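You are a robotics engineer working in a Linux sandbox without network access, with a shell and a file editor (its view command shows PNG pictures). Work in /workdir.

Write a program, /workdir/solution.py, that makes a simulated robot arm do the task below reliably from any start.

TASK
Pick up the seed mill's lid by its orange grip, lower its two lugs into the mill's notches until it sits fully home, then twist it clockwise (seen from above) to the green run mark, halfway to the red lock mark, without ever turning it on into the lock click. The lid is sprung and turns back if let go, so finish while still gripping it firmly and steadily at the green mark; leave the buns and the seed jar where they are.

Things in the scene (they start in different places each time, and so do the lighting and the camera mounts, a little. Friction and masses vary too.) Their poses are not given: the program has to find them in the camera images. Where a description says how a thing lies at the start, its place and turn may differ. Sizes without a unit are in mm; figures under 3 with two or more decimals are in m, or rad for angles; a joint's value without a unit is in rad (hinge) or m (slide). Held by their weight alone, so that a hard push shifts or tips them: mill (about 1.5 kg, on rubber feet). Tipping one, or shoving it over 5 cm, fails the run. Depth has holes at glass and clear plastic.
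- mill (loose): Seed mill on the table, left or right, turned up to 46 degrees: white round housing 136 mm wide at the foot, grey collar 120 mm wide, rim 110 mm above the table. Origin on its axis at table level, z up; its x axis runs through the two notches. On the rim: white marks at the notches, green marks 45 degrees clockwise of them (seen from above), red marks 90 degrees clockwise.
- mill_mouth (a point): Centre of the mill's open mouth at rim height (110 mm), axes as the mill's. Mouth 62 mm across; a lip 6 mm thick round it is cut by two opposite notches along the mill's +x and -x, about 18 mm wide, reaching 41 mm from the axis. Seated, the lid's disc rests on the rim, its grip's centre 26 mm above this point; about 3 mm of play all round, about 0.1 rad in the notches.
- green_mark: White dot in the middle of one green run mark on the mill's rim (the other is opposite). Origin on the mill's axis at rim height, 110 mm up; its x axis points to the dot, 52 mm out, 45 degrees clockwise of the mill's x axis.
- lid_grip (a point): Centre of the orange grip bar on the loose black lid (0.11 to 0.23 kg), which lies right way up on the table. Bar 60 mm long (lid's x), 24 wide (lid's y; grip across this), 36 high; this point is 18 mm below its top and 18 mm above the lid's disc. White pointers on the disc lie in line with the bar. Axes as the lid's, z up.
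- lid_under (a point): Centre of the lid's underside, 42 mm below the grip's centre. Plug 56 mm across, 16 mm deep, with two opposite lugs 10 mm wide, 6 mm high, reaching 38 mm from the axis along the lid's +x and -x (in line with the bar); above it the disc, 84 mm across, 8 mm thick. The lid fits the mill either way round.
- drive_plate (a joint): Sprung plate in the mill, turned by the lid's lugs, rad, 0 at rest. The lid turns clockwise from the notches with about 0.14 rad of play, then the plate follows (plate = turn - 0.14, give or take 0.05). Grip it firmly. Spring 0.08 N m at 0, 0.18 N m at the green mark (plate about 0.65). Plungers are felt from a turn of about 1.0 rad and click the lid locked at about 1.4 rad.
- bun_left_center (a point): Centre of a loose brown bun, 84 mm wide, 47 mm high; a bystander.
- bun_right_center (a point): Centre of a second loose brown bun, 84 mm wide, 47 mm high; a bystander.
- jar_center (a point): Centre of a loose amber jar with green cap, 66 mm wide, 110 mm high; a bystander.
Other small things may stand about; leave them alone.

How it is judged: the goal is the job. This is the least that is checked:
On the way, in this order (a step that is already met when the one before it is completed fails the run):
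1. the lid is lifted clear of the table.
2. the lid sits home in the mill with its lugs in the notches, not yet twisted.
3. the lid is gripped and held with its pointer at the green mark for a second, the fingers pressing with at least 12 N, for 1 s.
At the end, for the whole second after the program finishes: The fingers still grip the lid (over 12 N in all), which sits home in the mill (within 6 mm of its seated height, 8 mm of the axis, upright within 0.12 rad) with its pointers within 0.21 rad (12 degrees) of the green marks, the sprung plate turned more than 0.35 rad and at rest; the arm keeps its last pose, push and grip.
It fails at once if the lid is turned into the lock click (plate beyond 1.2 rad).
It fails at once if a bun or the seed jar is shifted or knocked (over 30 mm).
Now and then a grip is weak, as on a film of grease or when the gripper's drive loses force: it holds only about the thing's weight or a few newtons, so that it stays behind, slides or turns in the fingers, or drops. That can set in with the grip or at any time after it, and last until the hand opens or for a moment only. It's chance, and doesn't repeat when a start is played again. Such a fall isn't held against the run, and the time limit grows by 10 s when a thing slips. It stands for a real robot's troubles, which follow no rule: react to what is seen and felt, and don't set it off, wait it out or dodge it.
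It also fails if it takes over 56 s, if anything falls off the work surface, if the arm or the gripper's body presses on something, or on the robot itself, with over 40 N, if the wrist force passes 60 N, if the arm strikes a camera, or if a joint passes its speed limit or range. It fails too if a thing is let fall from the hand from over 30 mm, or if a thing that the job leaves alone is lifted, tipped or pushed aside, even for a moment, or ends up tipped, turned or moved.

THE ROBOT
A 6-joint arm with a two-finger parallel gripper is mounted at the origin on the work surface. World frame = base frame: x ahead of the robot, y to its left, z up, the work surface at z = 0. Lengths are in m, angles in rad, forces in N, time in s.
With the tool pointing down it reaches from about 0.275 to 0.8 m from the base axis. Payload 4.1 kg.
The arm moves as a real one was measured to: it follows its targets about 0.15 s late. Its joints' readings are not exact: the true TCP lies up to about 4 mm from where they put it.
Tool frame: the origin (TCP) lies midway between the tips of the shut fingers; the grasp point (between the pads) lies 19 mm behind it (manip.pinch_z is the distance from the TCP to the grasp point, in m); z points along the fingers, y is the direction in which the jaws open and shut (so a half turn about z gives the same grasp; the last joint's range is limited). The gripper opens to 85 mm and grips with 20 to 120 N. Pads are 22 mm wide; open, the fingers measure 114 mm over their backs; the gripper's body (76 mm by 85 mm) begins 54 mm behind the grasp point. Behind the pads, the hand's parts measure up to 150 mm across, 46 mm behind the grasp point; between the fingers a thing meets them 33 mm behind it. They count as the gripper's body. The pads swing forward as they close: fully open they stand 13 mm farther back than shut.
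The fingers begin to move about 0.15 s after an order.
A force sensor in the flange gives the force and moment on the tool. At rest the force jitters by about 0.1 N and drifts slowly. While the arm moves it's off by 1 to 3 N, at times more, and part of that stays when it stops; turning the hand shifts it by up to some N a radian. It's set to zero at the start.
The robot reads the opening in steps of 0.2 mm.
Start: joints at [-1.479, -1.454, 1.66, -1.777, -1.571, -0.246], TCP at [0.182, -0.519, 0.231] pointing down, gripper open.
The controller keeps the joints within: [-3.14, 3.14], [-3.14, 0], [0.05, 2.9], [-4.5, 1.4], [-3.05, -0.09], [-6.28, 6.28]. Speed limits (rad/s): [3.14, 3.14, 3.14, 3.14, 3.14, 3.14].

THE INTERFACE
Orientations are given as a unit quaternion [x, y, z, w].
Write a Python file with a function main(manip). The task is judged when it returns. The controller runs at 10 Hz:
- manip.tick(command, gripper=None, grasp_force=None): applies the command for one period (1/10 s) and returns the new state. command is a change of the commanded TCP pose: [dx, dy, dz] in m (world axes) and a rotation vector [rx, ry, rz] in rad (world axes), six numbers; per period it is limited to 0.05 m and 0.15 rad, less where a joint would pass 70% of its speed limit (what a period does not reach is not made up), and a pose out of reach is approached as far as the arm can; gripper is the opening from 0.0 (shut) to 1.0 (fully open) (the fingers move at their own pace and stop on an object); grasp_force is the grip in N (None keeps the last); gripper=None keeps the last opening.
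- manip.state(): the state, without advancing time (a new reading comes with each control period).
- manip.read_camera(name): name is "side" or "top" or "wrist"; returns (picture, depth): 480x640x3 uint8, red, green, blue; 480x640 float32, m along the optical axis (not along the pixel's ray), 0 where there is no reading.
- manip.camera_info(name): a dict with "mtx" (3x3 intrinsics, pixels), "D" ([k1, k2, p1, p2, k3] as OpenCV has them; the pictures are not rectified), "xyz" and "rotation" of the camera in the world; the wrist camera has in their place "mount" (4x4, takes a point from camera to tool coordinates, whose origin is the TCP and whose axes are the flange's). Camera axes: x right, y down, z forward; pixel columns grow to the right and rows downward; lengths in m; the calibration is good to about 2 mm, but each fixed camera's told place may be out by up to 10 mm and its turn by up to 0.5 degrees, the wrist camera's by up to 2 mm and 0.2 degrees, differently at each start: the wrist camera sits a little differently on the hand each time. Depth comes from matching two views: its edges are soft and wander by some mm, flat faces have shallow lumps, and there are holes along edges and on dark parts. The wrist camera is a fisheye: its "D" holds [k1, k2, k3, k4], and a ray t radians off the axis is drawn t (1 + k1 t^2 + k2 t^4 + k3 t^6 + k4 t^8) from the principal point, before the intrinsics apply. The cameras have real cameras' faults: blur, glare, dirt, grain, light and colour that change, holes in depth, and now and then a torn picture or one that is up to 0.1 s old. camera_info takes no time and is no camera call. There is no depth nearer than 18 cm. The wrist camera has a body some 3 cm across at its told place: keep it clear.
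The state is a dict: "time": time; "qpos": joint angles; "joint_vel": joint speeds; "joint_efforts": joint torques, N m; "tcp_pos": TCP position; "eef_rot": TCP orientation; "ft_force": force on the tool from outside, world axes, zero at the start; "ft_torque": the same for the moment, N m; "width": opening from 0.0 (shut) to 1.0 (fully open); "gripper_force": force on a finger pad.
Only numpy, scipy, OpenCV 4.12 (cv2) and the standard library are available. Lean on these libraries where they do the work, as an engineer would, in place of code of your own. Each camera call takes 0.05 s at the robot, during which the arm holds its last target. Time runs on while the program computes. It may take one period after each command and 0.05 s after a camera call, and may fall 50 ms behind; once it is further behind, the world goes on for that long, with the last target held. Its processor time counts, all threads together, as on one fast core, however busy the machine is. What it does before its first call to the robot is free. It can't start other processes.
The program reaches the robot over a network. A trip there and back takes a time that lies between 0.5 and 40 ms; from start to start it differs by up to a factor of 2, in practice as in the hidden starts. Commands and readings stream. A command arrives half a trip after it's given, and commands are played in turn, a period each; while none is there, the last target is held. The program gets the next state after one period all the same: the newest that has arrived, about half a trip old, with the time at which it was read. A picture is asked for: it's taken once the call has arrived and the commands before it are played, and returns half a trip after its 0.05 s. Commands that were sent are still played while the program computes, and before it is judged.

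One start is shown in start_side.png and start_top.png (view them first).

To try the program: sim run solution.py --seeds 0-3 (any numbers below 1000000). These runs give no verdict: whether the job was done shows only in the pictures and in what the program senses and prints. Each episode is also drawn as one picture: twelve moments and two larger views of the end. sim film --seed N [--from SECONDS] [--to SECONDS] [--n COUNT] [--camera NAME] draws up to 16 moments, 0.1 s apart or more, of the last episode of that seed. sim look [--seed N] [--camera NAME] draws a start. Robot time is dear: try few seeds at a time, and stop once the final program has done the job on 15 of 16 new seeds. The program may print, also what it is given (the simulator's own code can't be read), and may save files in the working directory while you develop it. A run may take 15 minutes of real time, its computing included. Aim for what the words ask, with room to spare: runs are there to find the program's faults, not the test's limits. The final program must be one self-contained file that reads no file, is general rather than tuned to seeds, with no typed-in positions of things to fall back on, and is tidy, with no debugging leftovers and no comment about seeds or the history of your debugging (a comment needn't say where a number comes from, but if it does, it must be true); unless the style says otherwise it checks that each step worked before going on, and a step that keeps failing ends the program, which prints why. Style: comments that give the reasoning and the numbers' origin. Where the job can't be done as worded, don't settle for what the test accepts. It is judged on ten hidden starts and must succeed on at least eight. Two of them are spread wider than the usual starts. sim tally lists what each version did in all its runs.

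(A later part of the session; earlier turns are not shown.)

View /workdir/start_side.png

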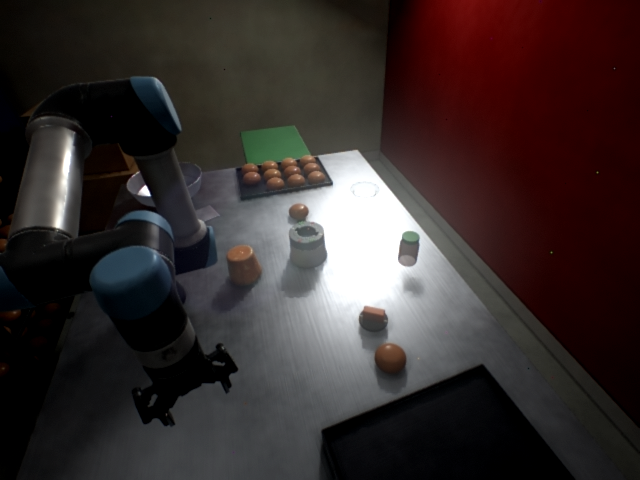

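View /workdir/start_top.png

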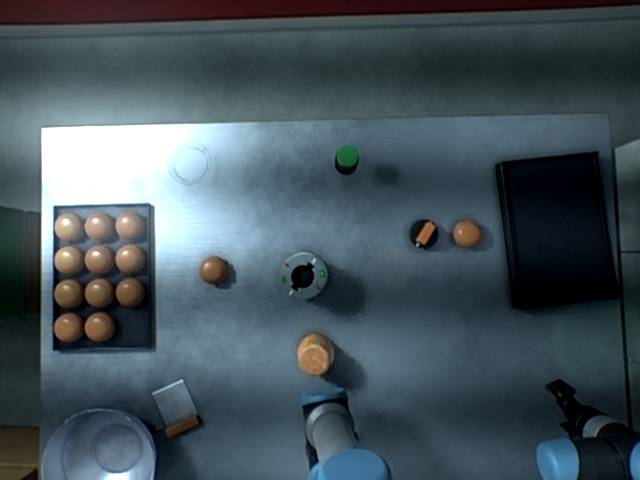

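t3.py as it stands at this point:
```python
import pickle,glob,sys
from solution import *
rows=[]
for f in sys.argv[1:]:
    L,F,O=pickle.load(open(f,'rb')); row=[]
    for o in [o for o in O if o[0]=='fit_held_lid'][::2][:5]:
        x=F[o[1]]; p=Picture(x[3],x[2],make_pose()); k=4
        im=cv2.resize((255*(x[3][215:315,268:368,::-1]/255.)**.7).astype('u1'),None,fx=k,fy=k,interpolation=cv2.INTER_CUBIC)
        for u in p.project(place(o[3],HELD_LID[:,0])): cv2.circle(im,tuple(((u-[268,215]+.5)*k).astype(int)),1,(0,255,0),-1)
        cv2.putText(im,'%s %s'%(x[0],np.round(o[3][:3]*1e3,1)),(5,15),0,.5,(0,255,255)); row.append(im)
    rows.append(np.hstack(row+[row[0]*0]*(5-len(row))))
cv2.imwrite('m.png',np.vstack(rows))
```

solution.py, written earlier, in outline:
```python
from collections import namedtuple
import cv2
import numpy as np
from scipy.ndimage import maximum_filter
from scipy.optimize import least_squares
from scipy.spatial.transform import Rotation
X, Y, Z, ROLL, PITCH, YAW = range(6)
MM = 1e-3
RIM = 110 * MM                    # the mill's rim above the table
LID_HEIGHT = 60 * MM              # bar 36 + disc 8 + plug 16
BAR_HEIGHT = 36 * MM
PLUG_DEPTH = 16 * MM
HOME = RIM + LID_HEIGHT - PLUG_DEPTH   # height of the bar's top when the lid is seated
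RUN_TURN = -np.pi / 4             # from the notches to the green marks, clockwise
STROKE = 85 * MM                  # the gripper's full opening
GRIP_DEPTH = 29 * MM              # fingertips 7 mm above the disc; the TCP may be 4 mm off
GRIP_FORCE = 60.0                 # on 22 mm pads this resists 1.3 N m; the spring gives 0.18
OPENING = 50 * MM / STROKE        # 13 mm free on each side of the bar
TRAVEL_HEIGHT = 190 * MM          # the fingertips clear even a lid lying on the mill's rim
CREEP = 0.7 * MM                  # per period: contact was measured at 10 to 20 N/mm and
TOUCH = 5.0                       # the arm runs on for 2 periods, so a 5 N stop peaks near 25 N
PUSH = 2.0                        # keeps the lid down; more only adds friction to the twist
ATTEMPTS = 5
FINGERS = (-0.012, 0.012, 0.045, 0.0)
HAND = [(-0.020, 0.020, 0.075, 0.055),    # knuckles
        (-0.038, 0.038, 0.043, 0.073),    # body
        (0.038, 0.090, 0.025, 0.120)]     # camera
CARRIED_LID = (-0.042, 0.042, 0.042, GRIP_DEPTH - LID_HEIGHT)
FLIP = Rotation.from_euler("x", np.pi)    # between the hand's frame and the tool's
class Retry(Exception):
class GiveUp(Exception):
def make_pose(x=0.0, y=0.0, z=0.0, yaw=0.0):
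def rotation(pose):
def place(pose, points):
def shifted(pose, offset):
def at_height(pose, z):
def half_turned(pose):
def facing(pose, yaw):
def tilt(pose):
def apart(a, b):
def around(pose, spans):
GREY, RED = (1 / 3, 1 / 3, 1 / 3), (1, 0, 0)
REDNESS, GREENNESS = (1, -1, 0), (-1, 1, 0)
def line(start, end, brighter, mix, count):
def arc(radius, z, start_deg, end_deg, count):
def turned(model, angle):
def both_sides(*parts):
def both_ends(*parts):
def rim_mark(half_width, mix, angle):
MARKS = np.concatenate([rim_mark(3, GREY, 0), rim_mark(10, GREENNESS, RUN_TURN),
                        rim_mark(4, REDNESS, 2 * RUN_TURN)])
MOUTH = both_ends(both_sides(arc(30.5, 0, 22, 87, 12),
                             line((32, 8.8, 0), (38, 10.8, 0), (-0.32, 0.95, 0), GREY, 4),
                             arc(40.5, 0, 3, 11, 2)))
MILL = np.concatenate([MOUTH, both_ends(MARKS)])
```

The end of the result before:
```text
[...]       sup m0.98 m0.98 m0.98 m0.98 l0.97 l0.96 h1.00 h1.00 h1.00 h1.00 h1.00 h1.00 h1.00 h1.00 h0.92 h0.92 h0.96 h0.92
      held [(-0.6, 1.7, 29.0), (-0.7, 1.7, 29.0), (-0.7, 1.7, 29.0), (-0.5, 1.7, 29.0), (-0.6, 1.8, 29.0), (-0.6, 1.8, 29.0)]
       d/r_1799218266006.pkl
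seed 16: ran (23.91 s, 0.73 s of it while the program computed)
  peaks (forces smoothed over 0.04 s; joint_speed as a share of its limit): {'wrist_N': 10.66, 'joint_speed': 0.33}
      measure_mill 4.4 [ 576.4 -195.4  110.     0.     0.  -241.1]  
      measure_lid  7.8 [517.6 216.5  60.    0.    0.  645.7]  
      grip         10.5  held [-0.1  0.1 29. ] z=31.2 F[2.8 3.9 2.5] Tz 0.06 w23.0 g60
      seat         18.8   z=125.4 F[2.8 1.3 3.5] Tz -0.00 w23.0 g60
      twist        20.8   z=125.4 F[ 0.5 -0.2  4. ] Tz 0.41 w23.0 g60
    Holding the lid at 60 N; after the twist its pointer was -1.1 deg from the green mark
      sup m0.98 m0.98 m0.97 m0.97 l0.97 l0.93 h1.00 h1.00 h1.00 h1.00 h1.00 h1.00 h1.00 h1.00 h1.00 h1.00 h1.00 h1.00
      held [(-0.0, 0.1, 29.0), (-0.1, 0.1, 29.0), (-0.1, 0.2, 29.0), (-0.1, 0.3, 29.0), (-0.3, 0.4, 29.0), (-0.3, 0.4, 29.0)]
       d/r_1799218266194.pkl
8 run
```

```bash
cd /workdir; cat > t7.py <<'E'
import pickle,sys
from solution import *
np.set_printoptions(precision=2,suppress=True,linewidth=200)
L,F,O=pickle.load(open(sys.argv[1],'rb'))
for l in L[::int(sys.argv[4])]:
    if float(sys.argv[2])<=l['time']<=float(sys.argv[3]): print('%.1f %s'%(l['time'],l['phase']),l['tcp_pos']*1e3,'%.3f'%(Rotation.from_quat(l['eef_rot'])*FLIP).as_euler('xyz')[2],l['ft_force'],l['ft_torque'],'w%.1f g%.1f'%(l['width']*85,l['gripper_force']))
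E
python3 t7.py d/r_1799218218580.pkl 12 16 1; echo; python3 t7.py d/r_1799218221304.pkl 12 30.5 2; python3 t3.py d/r_1799218221304.pkl d/r_1799218218580.pkl
```

View /workdir/m.png

```text
12.1 grip [ 498.42 -171.27   30.98] 0.681 [2.04 1.87 0.48] [-0.01  0.01 -0.02] w44.2 g0.0
12.2 grip [ 498.44 -171.25   30.98] 0.681 [2.14 2.09 0.33] [-0.    0.01 -0.  ] w29.4 g0.0
12.3 grip [ 498.62 -171.37   31.23] 0.681 [2.19 1.49 3.64] [ 0.01 -0.01 -0.01] w23.0 g60.2
12.4 grip [ 498.63 -171.36   31.22] 0.681 [2.21 1.56 3.01] [ 0.02  0.01 -0.  ] w23.0 g60.2
12.5 grip [ 498.57 -171.33   31.18] 0.681 [2.27 1.84 3.85] [0.06 0.05 0.01] w23.0 g60.4
12.7 carry [ 498.37 -171.18   31.5 ] 0.681 [ 1.96  1.34 -1.68] [-0.01  0.02 -0.02] w23.6 g17.7
12.8 let_go [ 498.38 -171.19   34.06] 0.681 [ 1.95  1.38 -1.3 ] [-0.02  0.    0.  ] w23.6 g17.7
12.9 let_go [ 498.39 -171.23   35.41] 0.681 [ 1.72  1.84 -1.21] [-0.    0.02  0.01] w23.6 g17.7
13.0 let_go [ 498.4  -171.24   35.7 ] 0.681 [ 1.58  1.78 -1.3 ] [-0.01  0.03 -0.  ] w23.6 g17.7
13.1 let_go [ 498.37 -171.22   35.33] 0.681 [ 2.12  2.   -1.04] [0.   0.02 0.02] w23.6 g17.7
13.2 let_go [ 498.36 -171.22   34.7 ] 0.681 [ 1.81  2.12 -1.43] [0.   0.   0.01] w23.6 g17.7
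13.3 let_go [ 498.35 -171.18   34.01] 0.681 [ 1.65  1.89 -1.  ] [-0.    0.03 -0.01] w23.6 g17.7
13.4 let_go [ 498.37 -171.21   33.34] 0.681 [ 2.    2.07 -1.48] [-0.01  0.02 -0.  ] w23.6 g17.7
13.5 let_go [ 498.35 -171.22   32.65] 0.681 [ 2.02  1.63 -0.85] [0.   0.01 0.  ] w23.6 g17.7
13.6 let_go [ 498.36 -171.2    31.95] 0.681 [ 1.37  1.92 -1.12] [-0.01  0.   -0.  ] w23.6 g17.7
13.7 let_go [ 498.36 -171.2    31.23] 0.681 [ 1.58  1.64 -1.18] [ 0.01  0.02 -0.01] w23.6 g17.7
13.8 let_go [ 498.45 -171.23   30.77] 0.681 [1.32 2.36 1.76] [0.17 0.19 0.  ] w23.6 g18.4
13.9 let_go [ 498.46 -171.23   30.54] 0.681 [1.42 2.2  1.9 ] [0.19 0.2  0.  ] w23.6 g18.5
14.0 let_go [ 498.46 -171.22   30.48] 0.681 [1.3  2.28 1.76] [0.21 0.2  0.01] w23.6 g18.5
14.1 let_go [ 498.47 -171.22   30.48] 0.681 [1.2  2.04 1.85] [0.2  0.2  0.01] w23.6 g18.5
14.2 let_go [ 498.46 -171.23   30.47] 0.681 [1.46 2.08 1.9 ] [ 0.19  0.16 -0.  ] w23.6 g18.5
14.3 let_go [ 498.5  -171.24   30.52] 0.681 [1.41 2.03 1.03] [ 0.16  0.13 -0.01] w23.6 g18.5
14.4 let_go [ 498.47 -171.25   30.49] 0.681 [1.29 2.01 1.09] [ 0.15  0.11 -0.01] w23.6 g18.1
14.5 let_go [ 498.46 -171.23   30.49] 0.681 [1.32 2.3  1.14] [ 0.15  0.11 -0.  ] w23.6 g18.0
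14.6 let_go [ 498.46 -171.21   30.47] 0.681 [1.47 2.12 0.87] [ 0.14  0.1  -0.01] w23.6 g18.0
14.7 let_go [ 498.45 -171.22   30.47] 0.681 [1.72 2.37 0.96] [ 0.14  0.09 -0.02] w23.6 g18.0
14.8 let_go [ 498.46 -171.24   30.5 ] 0.681 [1.46 2.06 0.87] [ 0.14  0.08 -0.01] w23.6 g18.0
14.9 let_go [ 498.44 -171.22   30.44] 0.681 [1.93 1.94 0.73] [-0.01  0.02 -0.01] w29.6 g0.0
15.0 let_go [ 498.44 -171.25   30.46] 0.681 [1.6  1.96 0.05] [-0.02  0.    0.01] w44.2 g0.0
15.1 let_go [ 498.46 -171.27   30.47] 0.681 [1.78 2.21 0.37] [-0.02  0.01 -0.01] w50.0 g0.0
15.2 let_go [ 498.43 -171.28   30.45] 0.681 [1.71 1.6  0.27] [-0.02  0.01 -0.02] w50.0 g0.0
15.3 let_go [ 498.35 -171.22   31.07] 0.681 [ 1.83  1.5  -0.15] [-0.01  0.01  0.01] w50.0 g0.0
15.4 let_go [ 498.26 -171.16   35.64] 0.681 [ 1.67  1.55 -1.28] [-0.    0.02 -0.01] w50.0 g0.0
15.5 let_go [ 498.37 -171.22   46.97] 0.681 [ 1.49  1.63 -0.9 ] [-0.01  0.02 -0.01] w50.0 g0.0
15.6 let_go [ 498.59 -171.38   62.72] 0.681 [2.03 2.39 0.48] [-0.01  0.01 -0.01] w50.0 g0.0
15.7 let_go [ 498.75 -171.46   77.37] 0.681 [1.92 1.74 1.28] [-0.01  0.01  0.01] w50.0 g0.0
15.8 measure_lid [ 498.66 -171.38   86.74] 0.681 [1.86 1.83 0.51] [ 0.    0.01 -0.01] w50.0 g0.0
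15.9 measure_lid [ 498.42 -171.24   95.17] 0.681 [ 1.39  1.32 -1.35] [ 0.    0.02 -0.01] w50.0 g0.0
16.0 measure_lid [ 498.44 -171.29  110.  ] 0.681 [ 2.95  1.98 -1.67] [-0.01  0.01  0.  ] w50.0 g0.0

12.1 grip [ 479.44 -252.96   31.22] -1.568 [0.96 0.23 2.95] [-0.04 -0.03 -0.02] w23.0 g60.3
12.3 grip [ 479.44 -252.98   31.22] -1.568 [0.52 0.36 2.93] [-0.01 -0.03 -0.03] w23.0 g60.3
12.6 carry [ 479.1  -252.66   35.08] -1.568 [ 0.22  0.87 -2.79] [-0.01  0.01 -0.02] w23.0 g59.8
12.8 carry [ 479.32 -252.87   47.99] -1.568 [ 0.49  0.65 -1.7 ] [-0.02 -0.01 -0.02] w23.0 g59.8
13.1 carry [ 479.14 -252.72   51.43] -1.568 [ 0.04  0.41 -2.9 ] [-0.01  0.01 -0.01] w23.0 g59.8
13.3 carry [ 479.1  -252.73   69.08] -1.568 [ 0.33  0.59 -3.2 ] [-0.01 -0.01 -0.01] w23.0 g59.8
13.5 carry [ 479.61 -253.14  113.59] -1.568 [-0.16  0.41 -1.96] [-0.01 -0.01 -0.02] w23.0 g59.8
13.7 carry [ 479.69 -253.19  155.36] -1.568 [ 0.15  0.27 -0.94] [-0.02 -0.01 -0.02] w23.0 g59.8
13.9 carry [ 479.81 -250.4   168.54] -1.562 [ 0.63 -0.15 -1.47] [-0.1   0.04 -0.02] w23.0 g59.8
14.1 carry [ 482.71 -233.22  169.5 ] -1.521 [-0.22 -0.73 -1.57] [-0.09  0.04  0.  ] w23.0 g59.8
14.3 carry [ 489.11 -197.93  169.62] -1.437 [-0.34  0.92 -1.07] [-0.09  0.01  0.01] w23.0 g59.8
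14.5 carry [ 498.18 -147.42  169.65] -1.316 [-0.62 -0.19 -2.76] [-0.05  0.03  0.01] w23.0 g59.8
14.7 carry [508.97 -86.59 169.66] -1.171 [-0.45 -0.14 -2.84] [-0.02  0.    0.02] w23.0 g59.8
14.9 carry [520.37 -21.41 169.62] -1.015 [ 0.24 -0.38 -3.53] [0.02 0.01 0.03] w23.0 g59.8
15.1 carry [531.29  41.82 169.7 ] -0.864 [ 0.91 -0.88 -2.47] [0.06 0.01 0.03] w23.0 g59.8
15.3 carry [540.67  97.   169.72] -0.732 [-0.94 -0.2  -3.09] [0.09 0.01 0.05] w23.0 g59.8
15.5 carry [547.58 138.61 169.66] -0.633 [ 0.31 -0.15 -2.33] [0.11 0.   0.05] w23.0 g59.8
15.7 carry [551.52 162.6  169.66] -0.576 [-0.61 -0.84 -1.27] [ 0.14 -0.01  0.05] w23.0 g59.8
15.9 carry [552.63 169.07 166.33] -0.561 [ 0.21 -1.84 -1.59] [0.05 0.01 0.06] w23.0 g59.8
16.1 carry [552.63 169.58 161.31] -0.560 [ 0.36 -1.53 -2.29] [0.02 0.03 0.04] w23.0 g59.8
16.4 seat [552.77 169.65 157.64] -0.560 [ 0.03 -1.15 -1.39] [0.02 0.02 0.04] w22.6 g65.0
16.6 seat [552.63 169.62 147.97] -0.560 [-0.2  -1.18 -1.97] [0.02 0.04 0.05] w22.6 g65.0
16.8 seat [552.68 169.6  145.97] -0.560 [ 0.05 -1.02 -2.  ] [0.02 0.03 0.04] w22.6 g65.0
17.0 seat [552.7  169.6  145.33] -0.560 [ 0.04 -0.99 -1.31] [0.02 0.03 0.03] w22.6 g65.0
17.2 seat [552.67 169.62 143.97] -0.560 [-0.04 -1.08 -1.69] [0.   0.03 0.04] w22.6 g65.0
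17.4 seat [552.68 169.63 142.6 ] -0.560 [ 0.   -1.32 -1.4 ] [0.02 0.02 0.05] w22.6 g65.0
17.6 seat [552.67 169.63 141.2 ] -0.560 [-0.02 -1.52 -2.32] [0.01 0.02 0.04] w22.6 g65.0
17.8 seat [552.69 169.63 139.81] -0.560 [ 0.16 -1.26 -1.99] [0.03 0.02 0.04] w22.6 g65.0
18.0 seat [552.68 169.62 138.37] -0.560 [-0.18 -1.29 -1.67] [0.01 0.01 0.05] w22.6 g65.0
18.2 seat [552.65 169.63 137.  ] -0.560 [ 0.45 -1.23 -1.99] [0.02 0.02 0.04] w22.6 g65.0
18.4 seat [552.65 169.61 135.57] -0.560 [ 0.02 -1.06 -1.65] [0.02 0.03 0.04] w22.6 g65.0
18.6 seat [552.68 169.64 134.2 ] -0.560 [-0.33 -1.31 -2.11] [0.02 0.02 0.05] w22.6 g65.0
18.8 seat [552.67 169.6  132.79] -0.560 [-0.11 -1.04 -1.58] [0.02 0.02 0.04] w22.6 g65.0
19.0 seat [552.69 169.6  131.39] -0.560 [-0.12 -1.47 -1.89] [0.03 0.03 0.03] w22.6 g65.0
19.2 seat [552.66 169.61 130.01] -0.560 [-0.26 -1.12 -2.01] [0.02 0.01 0.04] w22.6 g65.0
19.4 seat [552.76 169.6  128.7 ] -0.560 [-1.01 -1.16  2.96] [-0.06  0.2   0.01] w22.6 g65.8
19.6 seat [553.24 169.64 128.37] -0.560 [-2.78 -1.15 13.63] [-0.36  0.76  0.02] w22.6 g67.3
19.8 seat [553.29 169.6  128.43] -0.560 [-2.13 -1.17 11.24] [-0.32  0.46  0.01] w22.6 g67.2
20.0 seat [553.24 169.62 128.5 ] -0.560 [ 0.04 -0.9   6.67] [-0.19 -0.13  0.03] w22.6 g66.4
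20.2 seat [553.2  169.61 128.55] -0.560 [ 1.27 -1.23  4.43] [-0.15 -0.39  0.07] w22.6 g66.1
20.5 let_go [553.13 169.58 128.58] -0.560 [ 1.09 -1.36  3.72] [-0.16 -0.41  0.08] w22.6 g65.9
20.7 let_go [552.78 169.61 128.2 ] -0.560 [-0.05 -1.24  0.32] [0.01 0.02 0.04] w43.2 g0.0
20.9 let_go [552.78 169.64 128.17] -0.560 [-0.44 -1.4   0.16] [0.01 0.01 0.05] w50.0 g0.0
21.1 let_go [552.63 169.6  133.3 ] -0.560 [-0.51 -0.73 -0.97] [ 0.01 -0.01  0.03] w50.0 g0.0
21.3 let_go [553.   169.63 160.23] -0.560 [-0.14 -1.57  0.72] [ 0.01 -0.02  0.04] w50.0 g0.0
21.5 measure_lid [553.04 169.66 183.59] -0.560 [ 0.66 -0.78  0.09] [0.02 0.01 0.04] w50.0 g0.0
21.7 measure_lid [547.82 173.31 189.44] -0.560 [ 1.63 -2.29 -0.89] [-0.07 -0.11  0.05] w50.0 g0.0
21.9 measure_lid [522.11 192.34 190.01] -0.560 [-0.39 -1.86 -0.88] [0.03 0.02 0.05] w50.0 g0.0
22.1 measure_lid [500.2  208.32 189.88] -0.559 [-0.37 -0.92  0.29] [0.1  0.11 0.05] w50.0 g0.0
22.3 measure_lid [496.47 210.86 187.51] -0.560 [ 0.06 -1.39  0.31] [0.03 0.03 0.04] w50.0 g0.0
22.5 measure_lid [496.24 211.02 187.25] -0.560 [-0.04 -1.09  0.1 ] [0.   0.02 0.04] w50.0 g0.0
23.1 grip [501.47 207.57 186.11] -0.560 [-0.54 -0.07  0.5 ] [0.1  0.13 0.03] w50.0 g0.0
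23.3 grip [527.85 189.56 180.26] -0.563 [-0.09 -1.48  0.19] [ 0.01 -0.02  0.03] w50.0 g0.0
23.5 grip [550.1  173.83 174.7 ] -0.565 [ 0.4  -1.57  0.36] [-0.05 -0.11  0.03] w50.0 g0.0
23.7 grip [553.88 171.28 170.18] -0.565 [ 0.06 -1.17  0.4 ] [-0.    0.    0.04] w50.0 g0.0
23.9 grip [554.15 171.1  159.36] -0.565 [-0.21 -1.23  0.51] [0.02 0.   0.03] w50.0 g0.0
24.1 grip [554.13 171.1  144.86] -0.565 [-0.14 -1.69  0.21] [0.01 0.03 0.04] w50.0 g0.0
24.3 grip [554.06 171.1  132.14] -0.565 [ 0.5  -1.48  0.75] [0.   0.03 0.05] w50.0 g0.0
24.5 grip [554.05 171.04 125.95] -0.565 [ 0.13 -1.22  0.5 ] [0.02 0.02 0.05] w50.0 g0.0
24.7 grip [554.09 171.09 125.09] -0.565 [-0.2  -1.17  0.46] [0.02 0.02 0.04] w50.0 g0.0
24.9 grip [554.09 171.09 125.04] -0.565 [ 0.17 -1.16  0.49] [0.02 0.02 0.05] w29.4 g0.0
25.1 grip [554.25 171.1  125.24] -0.565 [ 0.71 -0.38  2.32] [ 0.   -0.01  0.03] w23.0 g60.0
25.4 seat [554.26 171.1  125.22] -0.565 [-0.35 -0.87  4.82] [-0.06  0.27  0.03] w23.0 g60.3
25.6 seat [554.53 171.12 125.  ] -0.565 [-4.   -1.81 16.14] [-0.29  1.34  0.04] w23.0 g61.9
25.8 seat [554.58 171.11 125.06] -0.565 [-3.06 -0.95 14.34] [-0.26  1.14  0.05] w23.0 g61.8
26.0 seat [554.53 171.11 125.09] -0.565 [-1.14 -1.25 10.21] [-0.14  0.56  0.03] w23.0 g61.1
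26.2 seat [554.51 171.12 125.15] -0.565 [ 0.02 -1.03  7.8 ] [-0.05  0.18  0.04] w23.0 g60.8
26.5 twist [554.47 171.11 125.15] -0.566 [ 0.74 -1.27  6.18] [-0.06 -0.02  0.09] w23.0 g60.5
26.7 twist [554.46 171.01 125.15] -0.591 [ 0.59 -1.66  6.73] [-0.24  0.08  0.1 ] w23.0 g60.6
26.9 twist [554.38 170.9  125.16] -0.665 [-1.76 -3.18  7.78] [-0.69  0.64  0.18] w23.0 g60.7
27.1 twist [554.35 170.76 125.15] -0.783 [-1.45 -4.38  7.96] [-1.07  0.72  0.19] w23.0 g60.7
27.3 twist [554.33 170.68 125.15] -0.927 [-1.98 -3.79  8.8 ] [-1.27  0.96  0.2 ] w23.0 g60.8
27.5 twist [554.25 170.7  125.13] -1.076 [-2.72 -4.39  9.7 ] [-1.34  1.27  0.22] w23.0 g60.9
27.7 twist [554.22 170.69 125.16] -1.206 [-3.66 -4.54 10.63] [-1.36  1.52  0.24] w23.0 g61.0
27.9 twist [554.03 170.76 125.14] -1.297 [-5.93 -3.22 10.74] [-1.19  2.15  0.35] w23.0 g61.3
28.1 twist [554.18 170.91 125.18] -1.338 [-3.11 -1.88  9.6 ] [-0.81  1.44  0.44] w23.0 g61.1
28.3 twist [554.23 170.95 125.17] -1.344 [-2.61 -1.52  9.74] [-0.72  1.25  0.45] w23.0 g61.1
28.6 hold [554.22 170.96 125.14] -1.345 [-2.47 -1.58  9.52] [-0.73  1.24  0.44] w23.0 g61.0
28.9 hold [554.25 170.97 125.18] -1.345 [-2.7  -1.65  9.44] [-0.73  1.23  0.46] w23.0 g61.0
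29.1 hold [554.25 170.97 125.2 ] -1.345 [-2.79 -1.36  9.39] [-0.72  1.24  0.46] w23.0 g61.0
29.2 hold [554.23 170.97 125.16] -1.345 [-2.84 -1.14  9.58] [-0.74  1.23  0.45] w23.0 g61.0
29.4 hold [554.25 170.92 125.18] -1.345 [-2.88 -1.45  9.69] [-0.73  1.23  0.45] w23.0 g61.0
29.6 hold [554.24 170.99 125.2 ] -1.345 [-2.99 -1.64  9.65] [-0.73  1.25  0.45] w23.0 g61.0
29.9 hold [554.24 170.97 125.16] -1.345 [-2.93 -0.98  9.82] [-0.73  1.24  0.45] w23.0 g61.0
```

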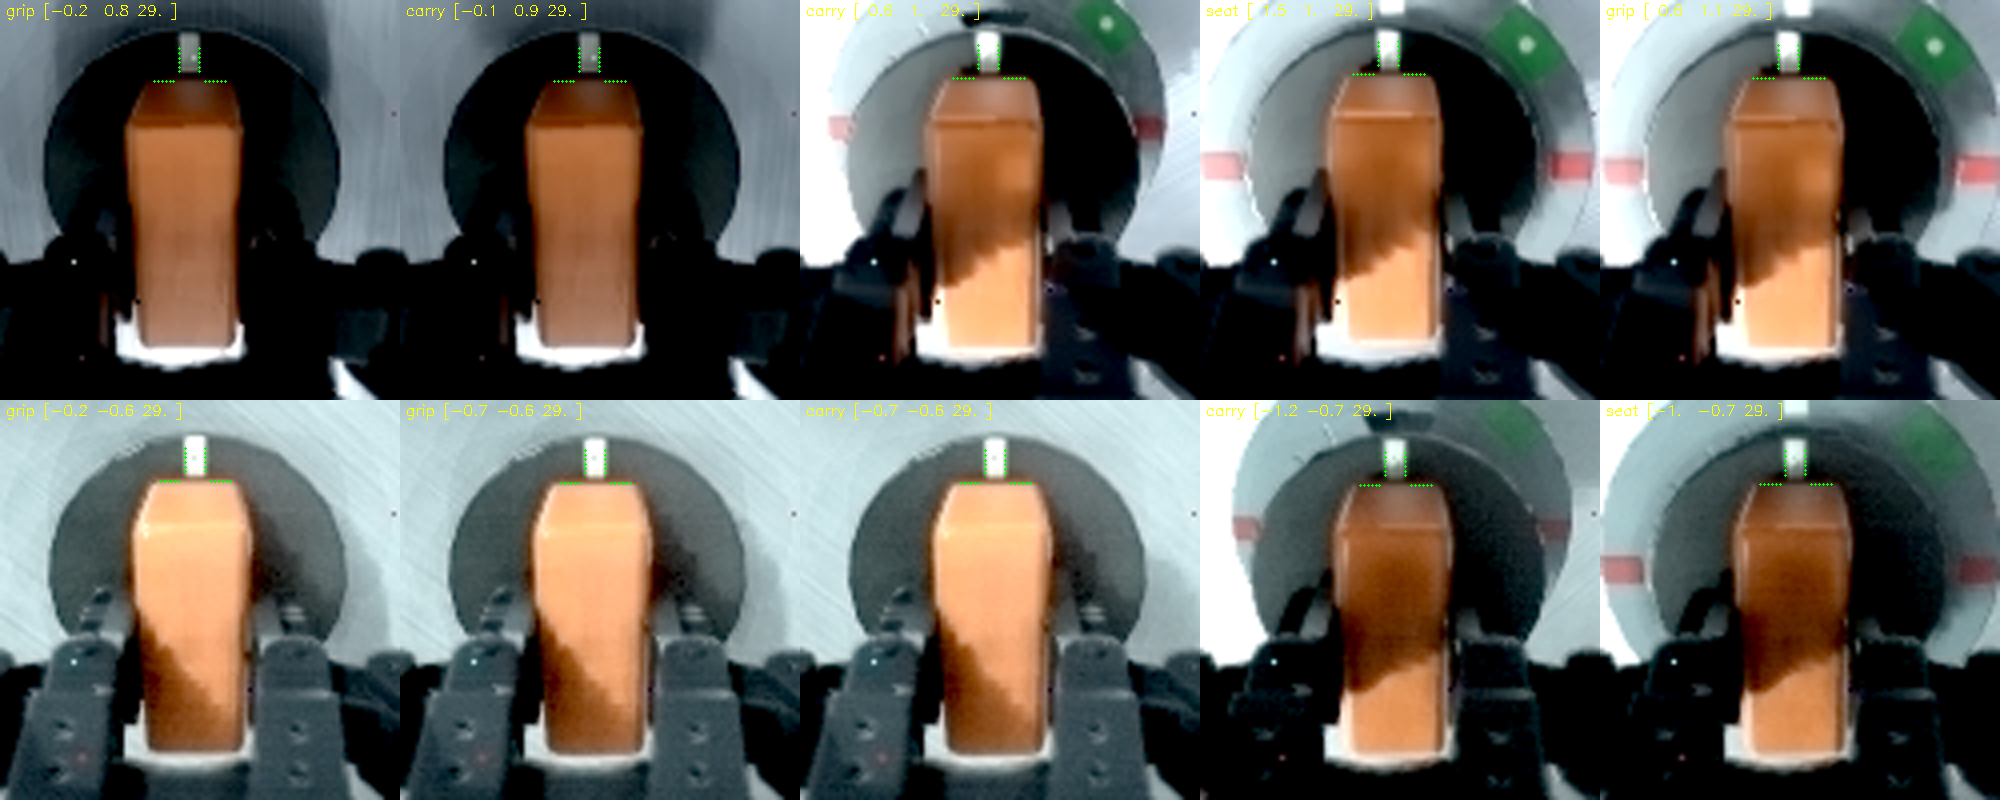

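```bash
cd /workdir; mv d/r_* d/old; cat > inj.py <<'E'

def inject(s,k):
    j=_C.get('job'); st=s.m.state()
    if 'n' not in _C and j is not None and j.mill is not None:
        d=np.linalg.norm(st['tcp_pos'][:2]-j.mill[:2])
        if (_C['ph']=='carry' and st['tcp_pos'][2]>.15 and d<DIST) if DIST else (_C['ph']=='twist' and st['time']>_C['t0']+1.2):
            _C['n']=0; print('  INJECT',st['time'],d)
    if 'n' in _C and _C['n']<4:
        _C['n']+=1
        if 'gripper' not in k: return dict(gripper=.36 if _C['n']<4 else 0.)
    return k
E
mk(){ (cat solution.py wrap.py inj.py; echo "DIST=$2") > inj_$1.py; sim run inj_$1.py --seeds $1 | grep -v -e printed -e held -e ' hold '| cut -c1-220; }
mk 20 .32; mk 21 .17; mk 22 .07; mk 23 0
```

```text
seed 20: ran (18.75 s, 1.57 s of it while the program computed)
  peaks (forces smoothed over 0.04 s; joint_speed as a share of its limit): {'wrist_N': 3.85, 'joint_speed': 0.47}
      take_survey  0.1   
      measure_mill 3.0 [ 424.  -238.5  110.     0.     0.    38.8]  
      measure_lid  7.2 [ 463.1  255.7   60.     0.     0.  -948.8]  
      INJECT 12.4917 0.3100472639842146
    13.1 s: the lid has left the fingers; starting over from the grip
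      let_go       13.6   
    Stopped: the top camera shows no upright lid
      sup m0.98 m0.98 l1.00 l1.00 h1.00 h1.00 h1.00 h1.00
       d/r_1799218332840.pkl
seed 20 drawn, picture: /workdir/pics/film_25_20.png
1 run
seed 21: ran (20.43 s, 1.48 s of it while the program computed)
  peaks (forces smoothed over 0.04 s; joint_speed as a share of its limit): {'wrist_N': 4.4, 'joint_speed': 0.42}
      take_survey  0.1   
      measure_mill 6.4 [ 556.2   98.8  110.     0.     0.  -655.8]  
      measure_lid  8.7 [ 528.8  -38.5   60.     0.     0.  -380.5]  
      INJECT 12.7667 0.1400972506284884
    13.4 s: the lid has left the fingers; starting over from the grip
      let_go       13.9   
    Stopped: the top camera shows no upright lid
      sup m0.99 m1.00 m1.00 m1.00 l1.00 l1.00 h1.00 h1.00 h1.00 h1.00
       d/r_1799218372214.pkl
seed 21 drawn, picture: /workdir/pics/film_26_21.png
1 run
seed 22: ran (24.46 s, 0.65 s of it while the program computed)
  peaks (forces smoothed over 0.04 s; joint_speed as a share of its limit): {'wrist_N': 19.13, 'joint_speed': 0.31}
      take_survey  0.1   
      measure_mill 4.7 [585.  -84.4 110.    0.    0.  247.9]  
      measure_lid  7.7 [ 500.9  208.5   60.     0.     0.  1327.2]  
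      INJECT 12.9417 0.04591369729409808
    13.5 s: the lid has left the fingers; starting over from the grip
      let_go       14.3 [585.  -84.3 154.    0.    0.  247.9]  
      measure_lid  15.6 [586.8 -84.6 154.    0.    0.  198.7]  
      seat         19.4   z=125.2 F[-1.  -0.   8.1] Tz -0.04 w23.0 g61
      twist        21.4   z=125.2 F[-0.4 -1.9  7.3] Tz 0.35 w23.0 g61
    Holding the lid at 61 N; after the twist its pointer was -0.8 deg from the green mark
      sup m0.99 m0.99 m0.98 m0.98 l1.00 l1.00 h1.00 h1.00 h1.00 h1.00 l1.00 l1.00 h1.00 h1.00 h1.00 h1.00 h1.00 h1.00 h1.00 h1.00
       d/r_1799218418463.pkl
seed 22 drawn, picture: /workdir/pics/film_27_22.png
1 run
seed 23: ran (33.36 s, 1.06 s of it while the program computed)
  peaks (forces smoothed over 0.04 s; joint_speed as a share of its limit): {'wrist_N': 13.06, 'joint_speed': 0.4}
      take_survey  0.1   
      measure_mill 6.7 [ 667.1  209.9  110.     0.     0.  -623.5]  
      measure_lid  9.8 [  566.5   -52.9    60.      0.      0.  -1681.9]  
      carry        15.5   
      seat         20.1   z=125.3 F[-1.5  2.4  3.5] Tz 0.09 w23.0 g60
      INJECT 21.3417 0.0005834476961416342
    21.5 s: the grip is weak; starting over from the grip
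      let_go       23.4 [ 667.4  210.4  154.     0.     0.  -623.5]  
      measure_lid  24.7 [ 668.2  208.9  154.     0.     0.  -757.9]  
      seat         28.6   z=125.1 F[-1.6  2.7  6.8] Tz 0.09 w23.0 g61
      twist        30.3   z=125.1 F[-1.4 -1.5  7.8] Tz 0.47 w23.0 g62
    Holding the lid at 62 N; after the twist its pointer was -0.9 deg from the green mark
      sup m0.99 m0.99 m0.85 m0.84 l0.97 l0.96 h1.00 h1.00 h1.00 h1.00 h1.00 h1.00 h1.00 h1.00 l0.97 l1.00 h1.00 h1.00 h1.00 h1.00 h1.00 h1.00 h1.00 h1.00
       d/r_1799218480968.pkl
seed 23 drawn, picture: /workdir/pics/film_28_23.png
1 run
```

View /workdir/pics/film_25_20.png

```bash
cd /workdir; python3 - <<'E'
import pickle,cv2,numpy as np
r=[]
for f in ('d/r_1799218332840.pkl','d/r_1799218372214.pkl'):
    L,F,O=pickle.load(open(f,'rb')); r.append(cv2.resize(F[-1][3][140:400,140:480,::-1],None,fx=3,fy=3,interpolation=cv2.INTER_CUBIC))
cv2.imwrite('m.png',np.hstack(r))
E
sim film --seed 20 --from 12.4 --to 13.9 --n 16 --camera side
```

View /workdir/m.png

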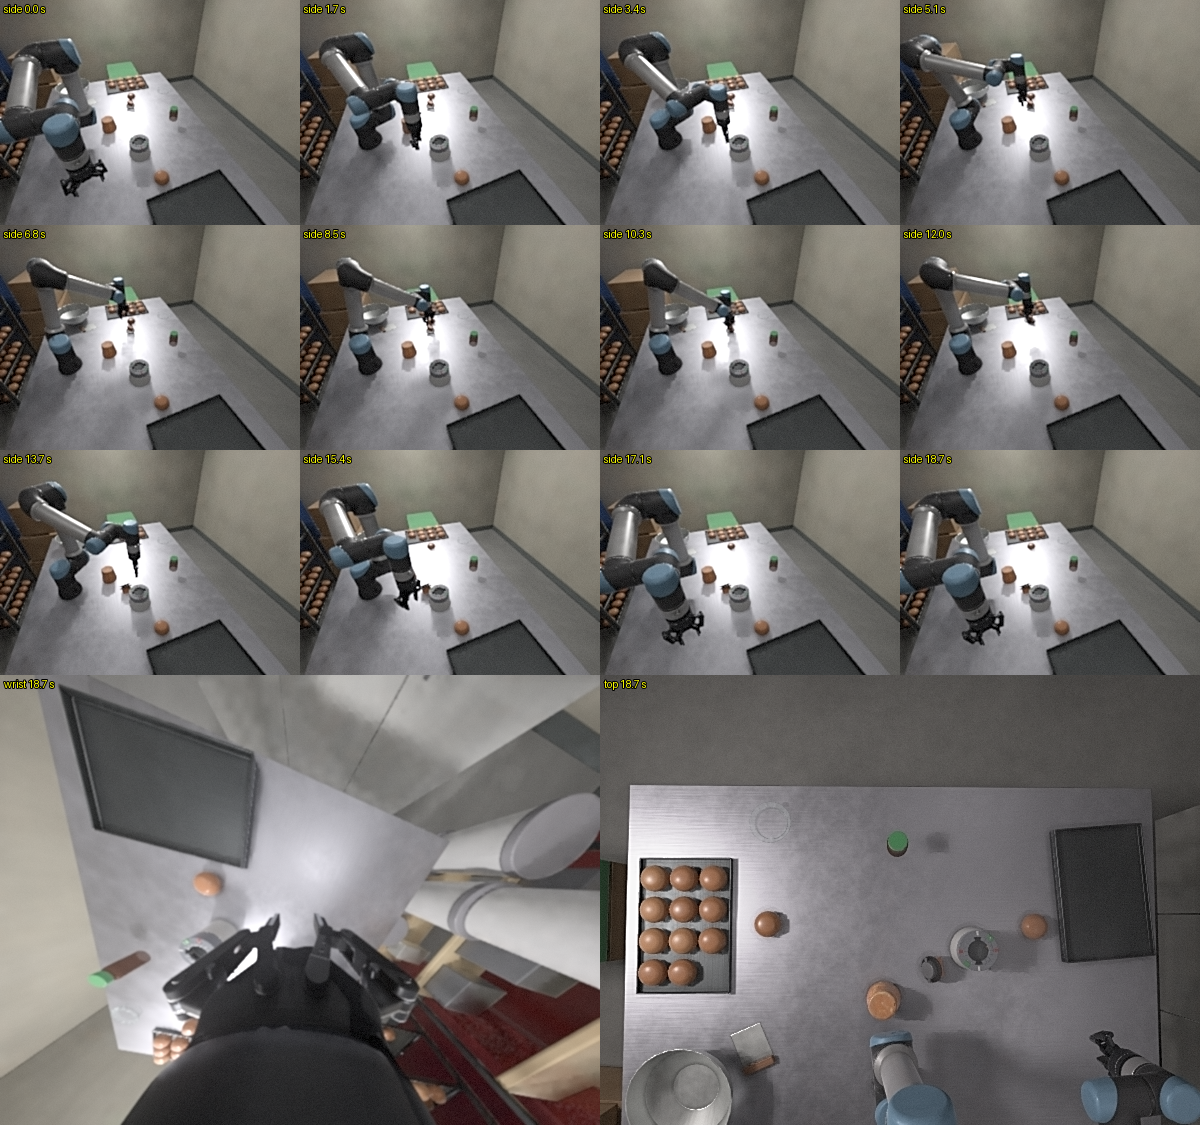

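```text
picture: /workdir/pics/part_0_20.png
```

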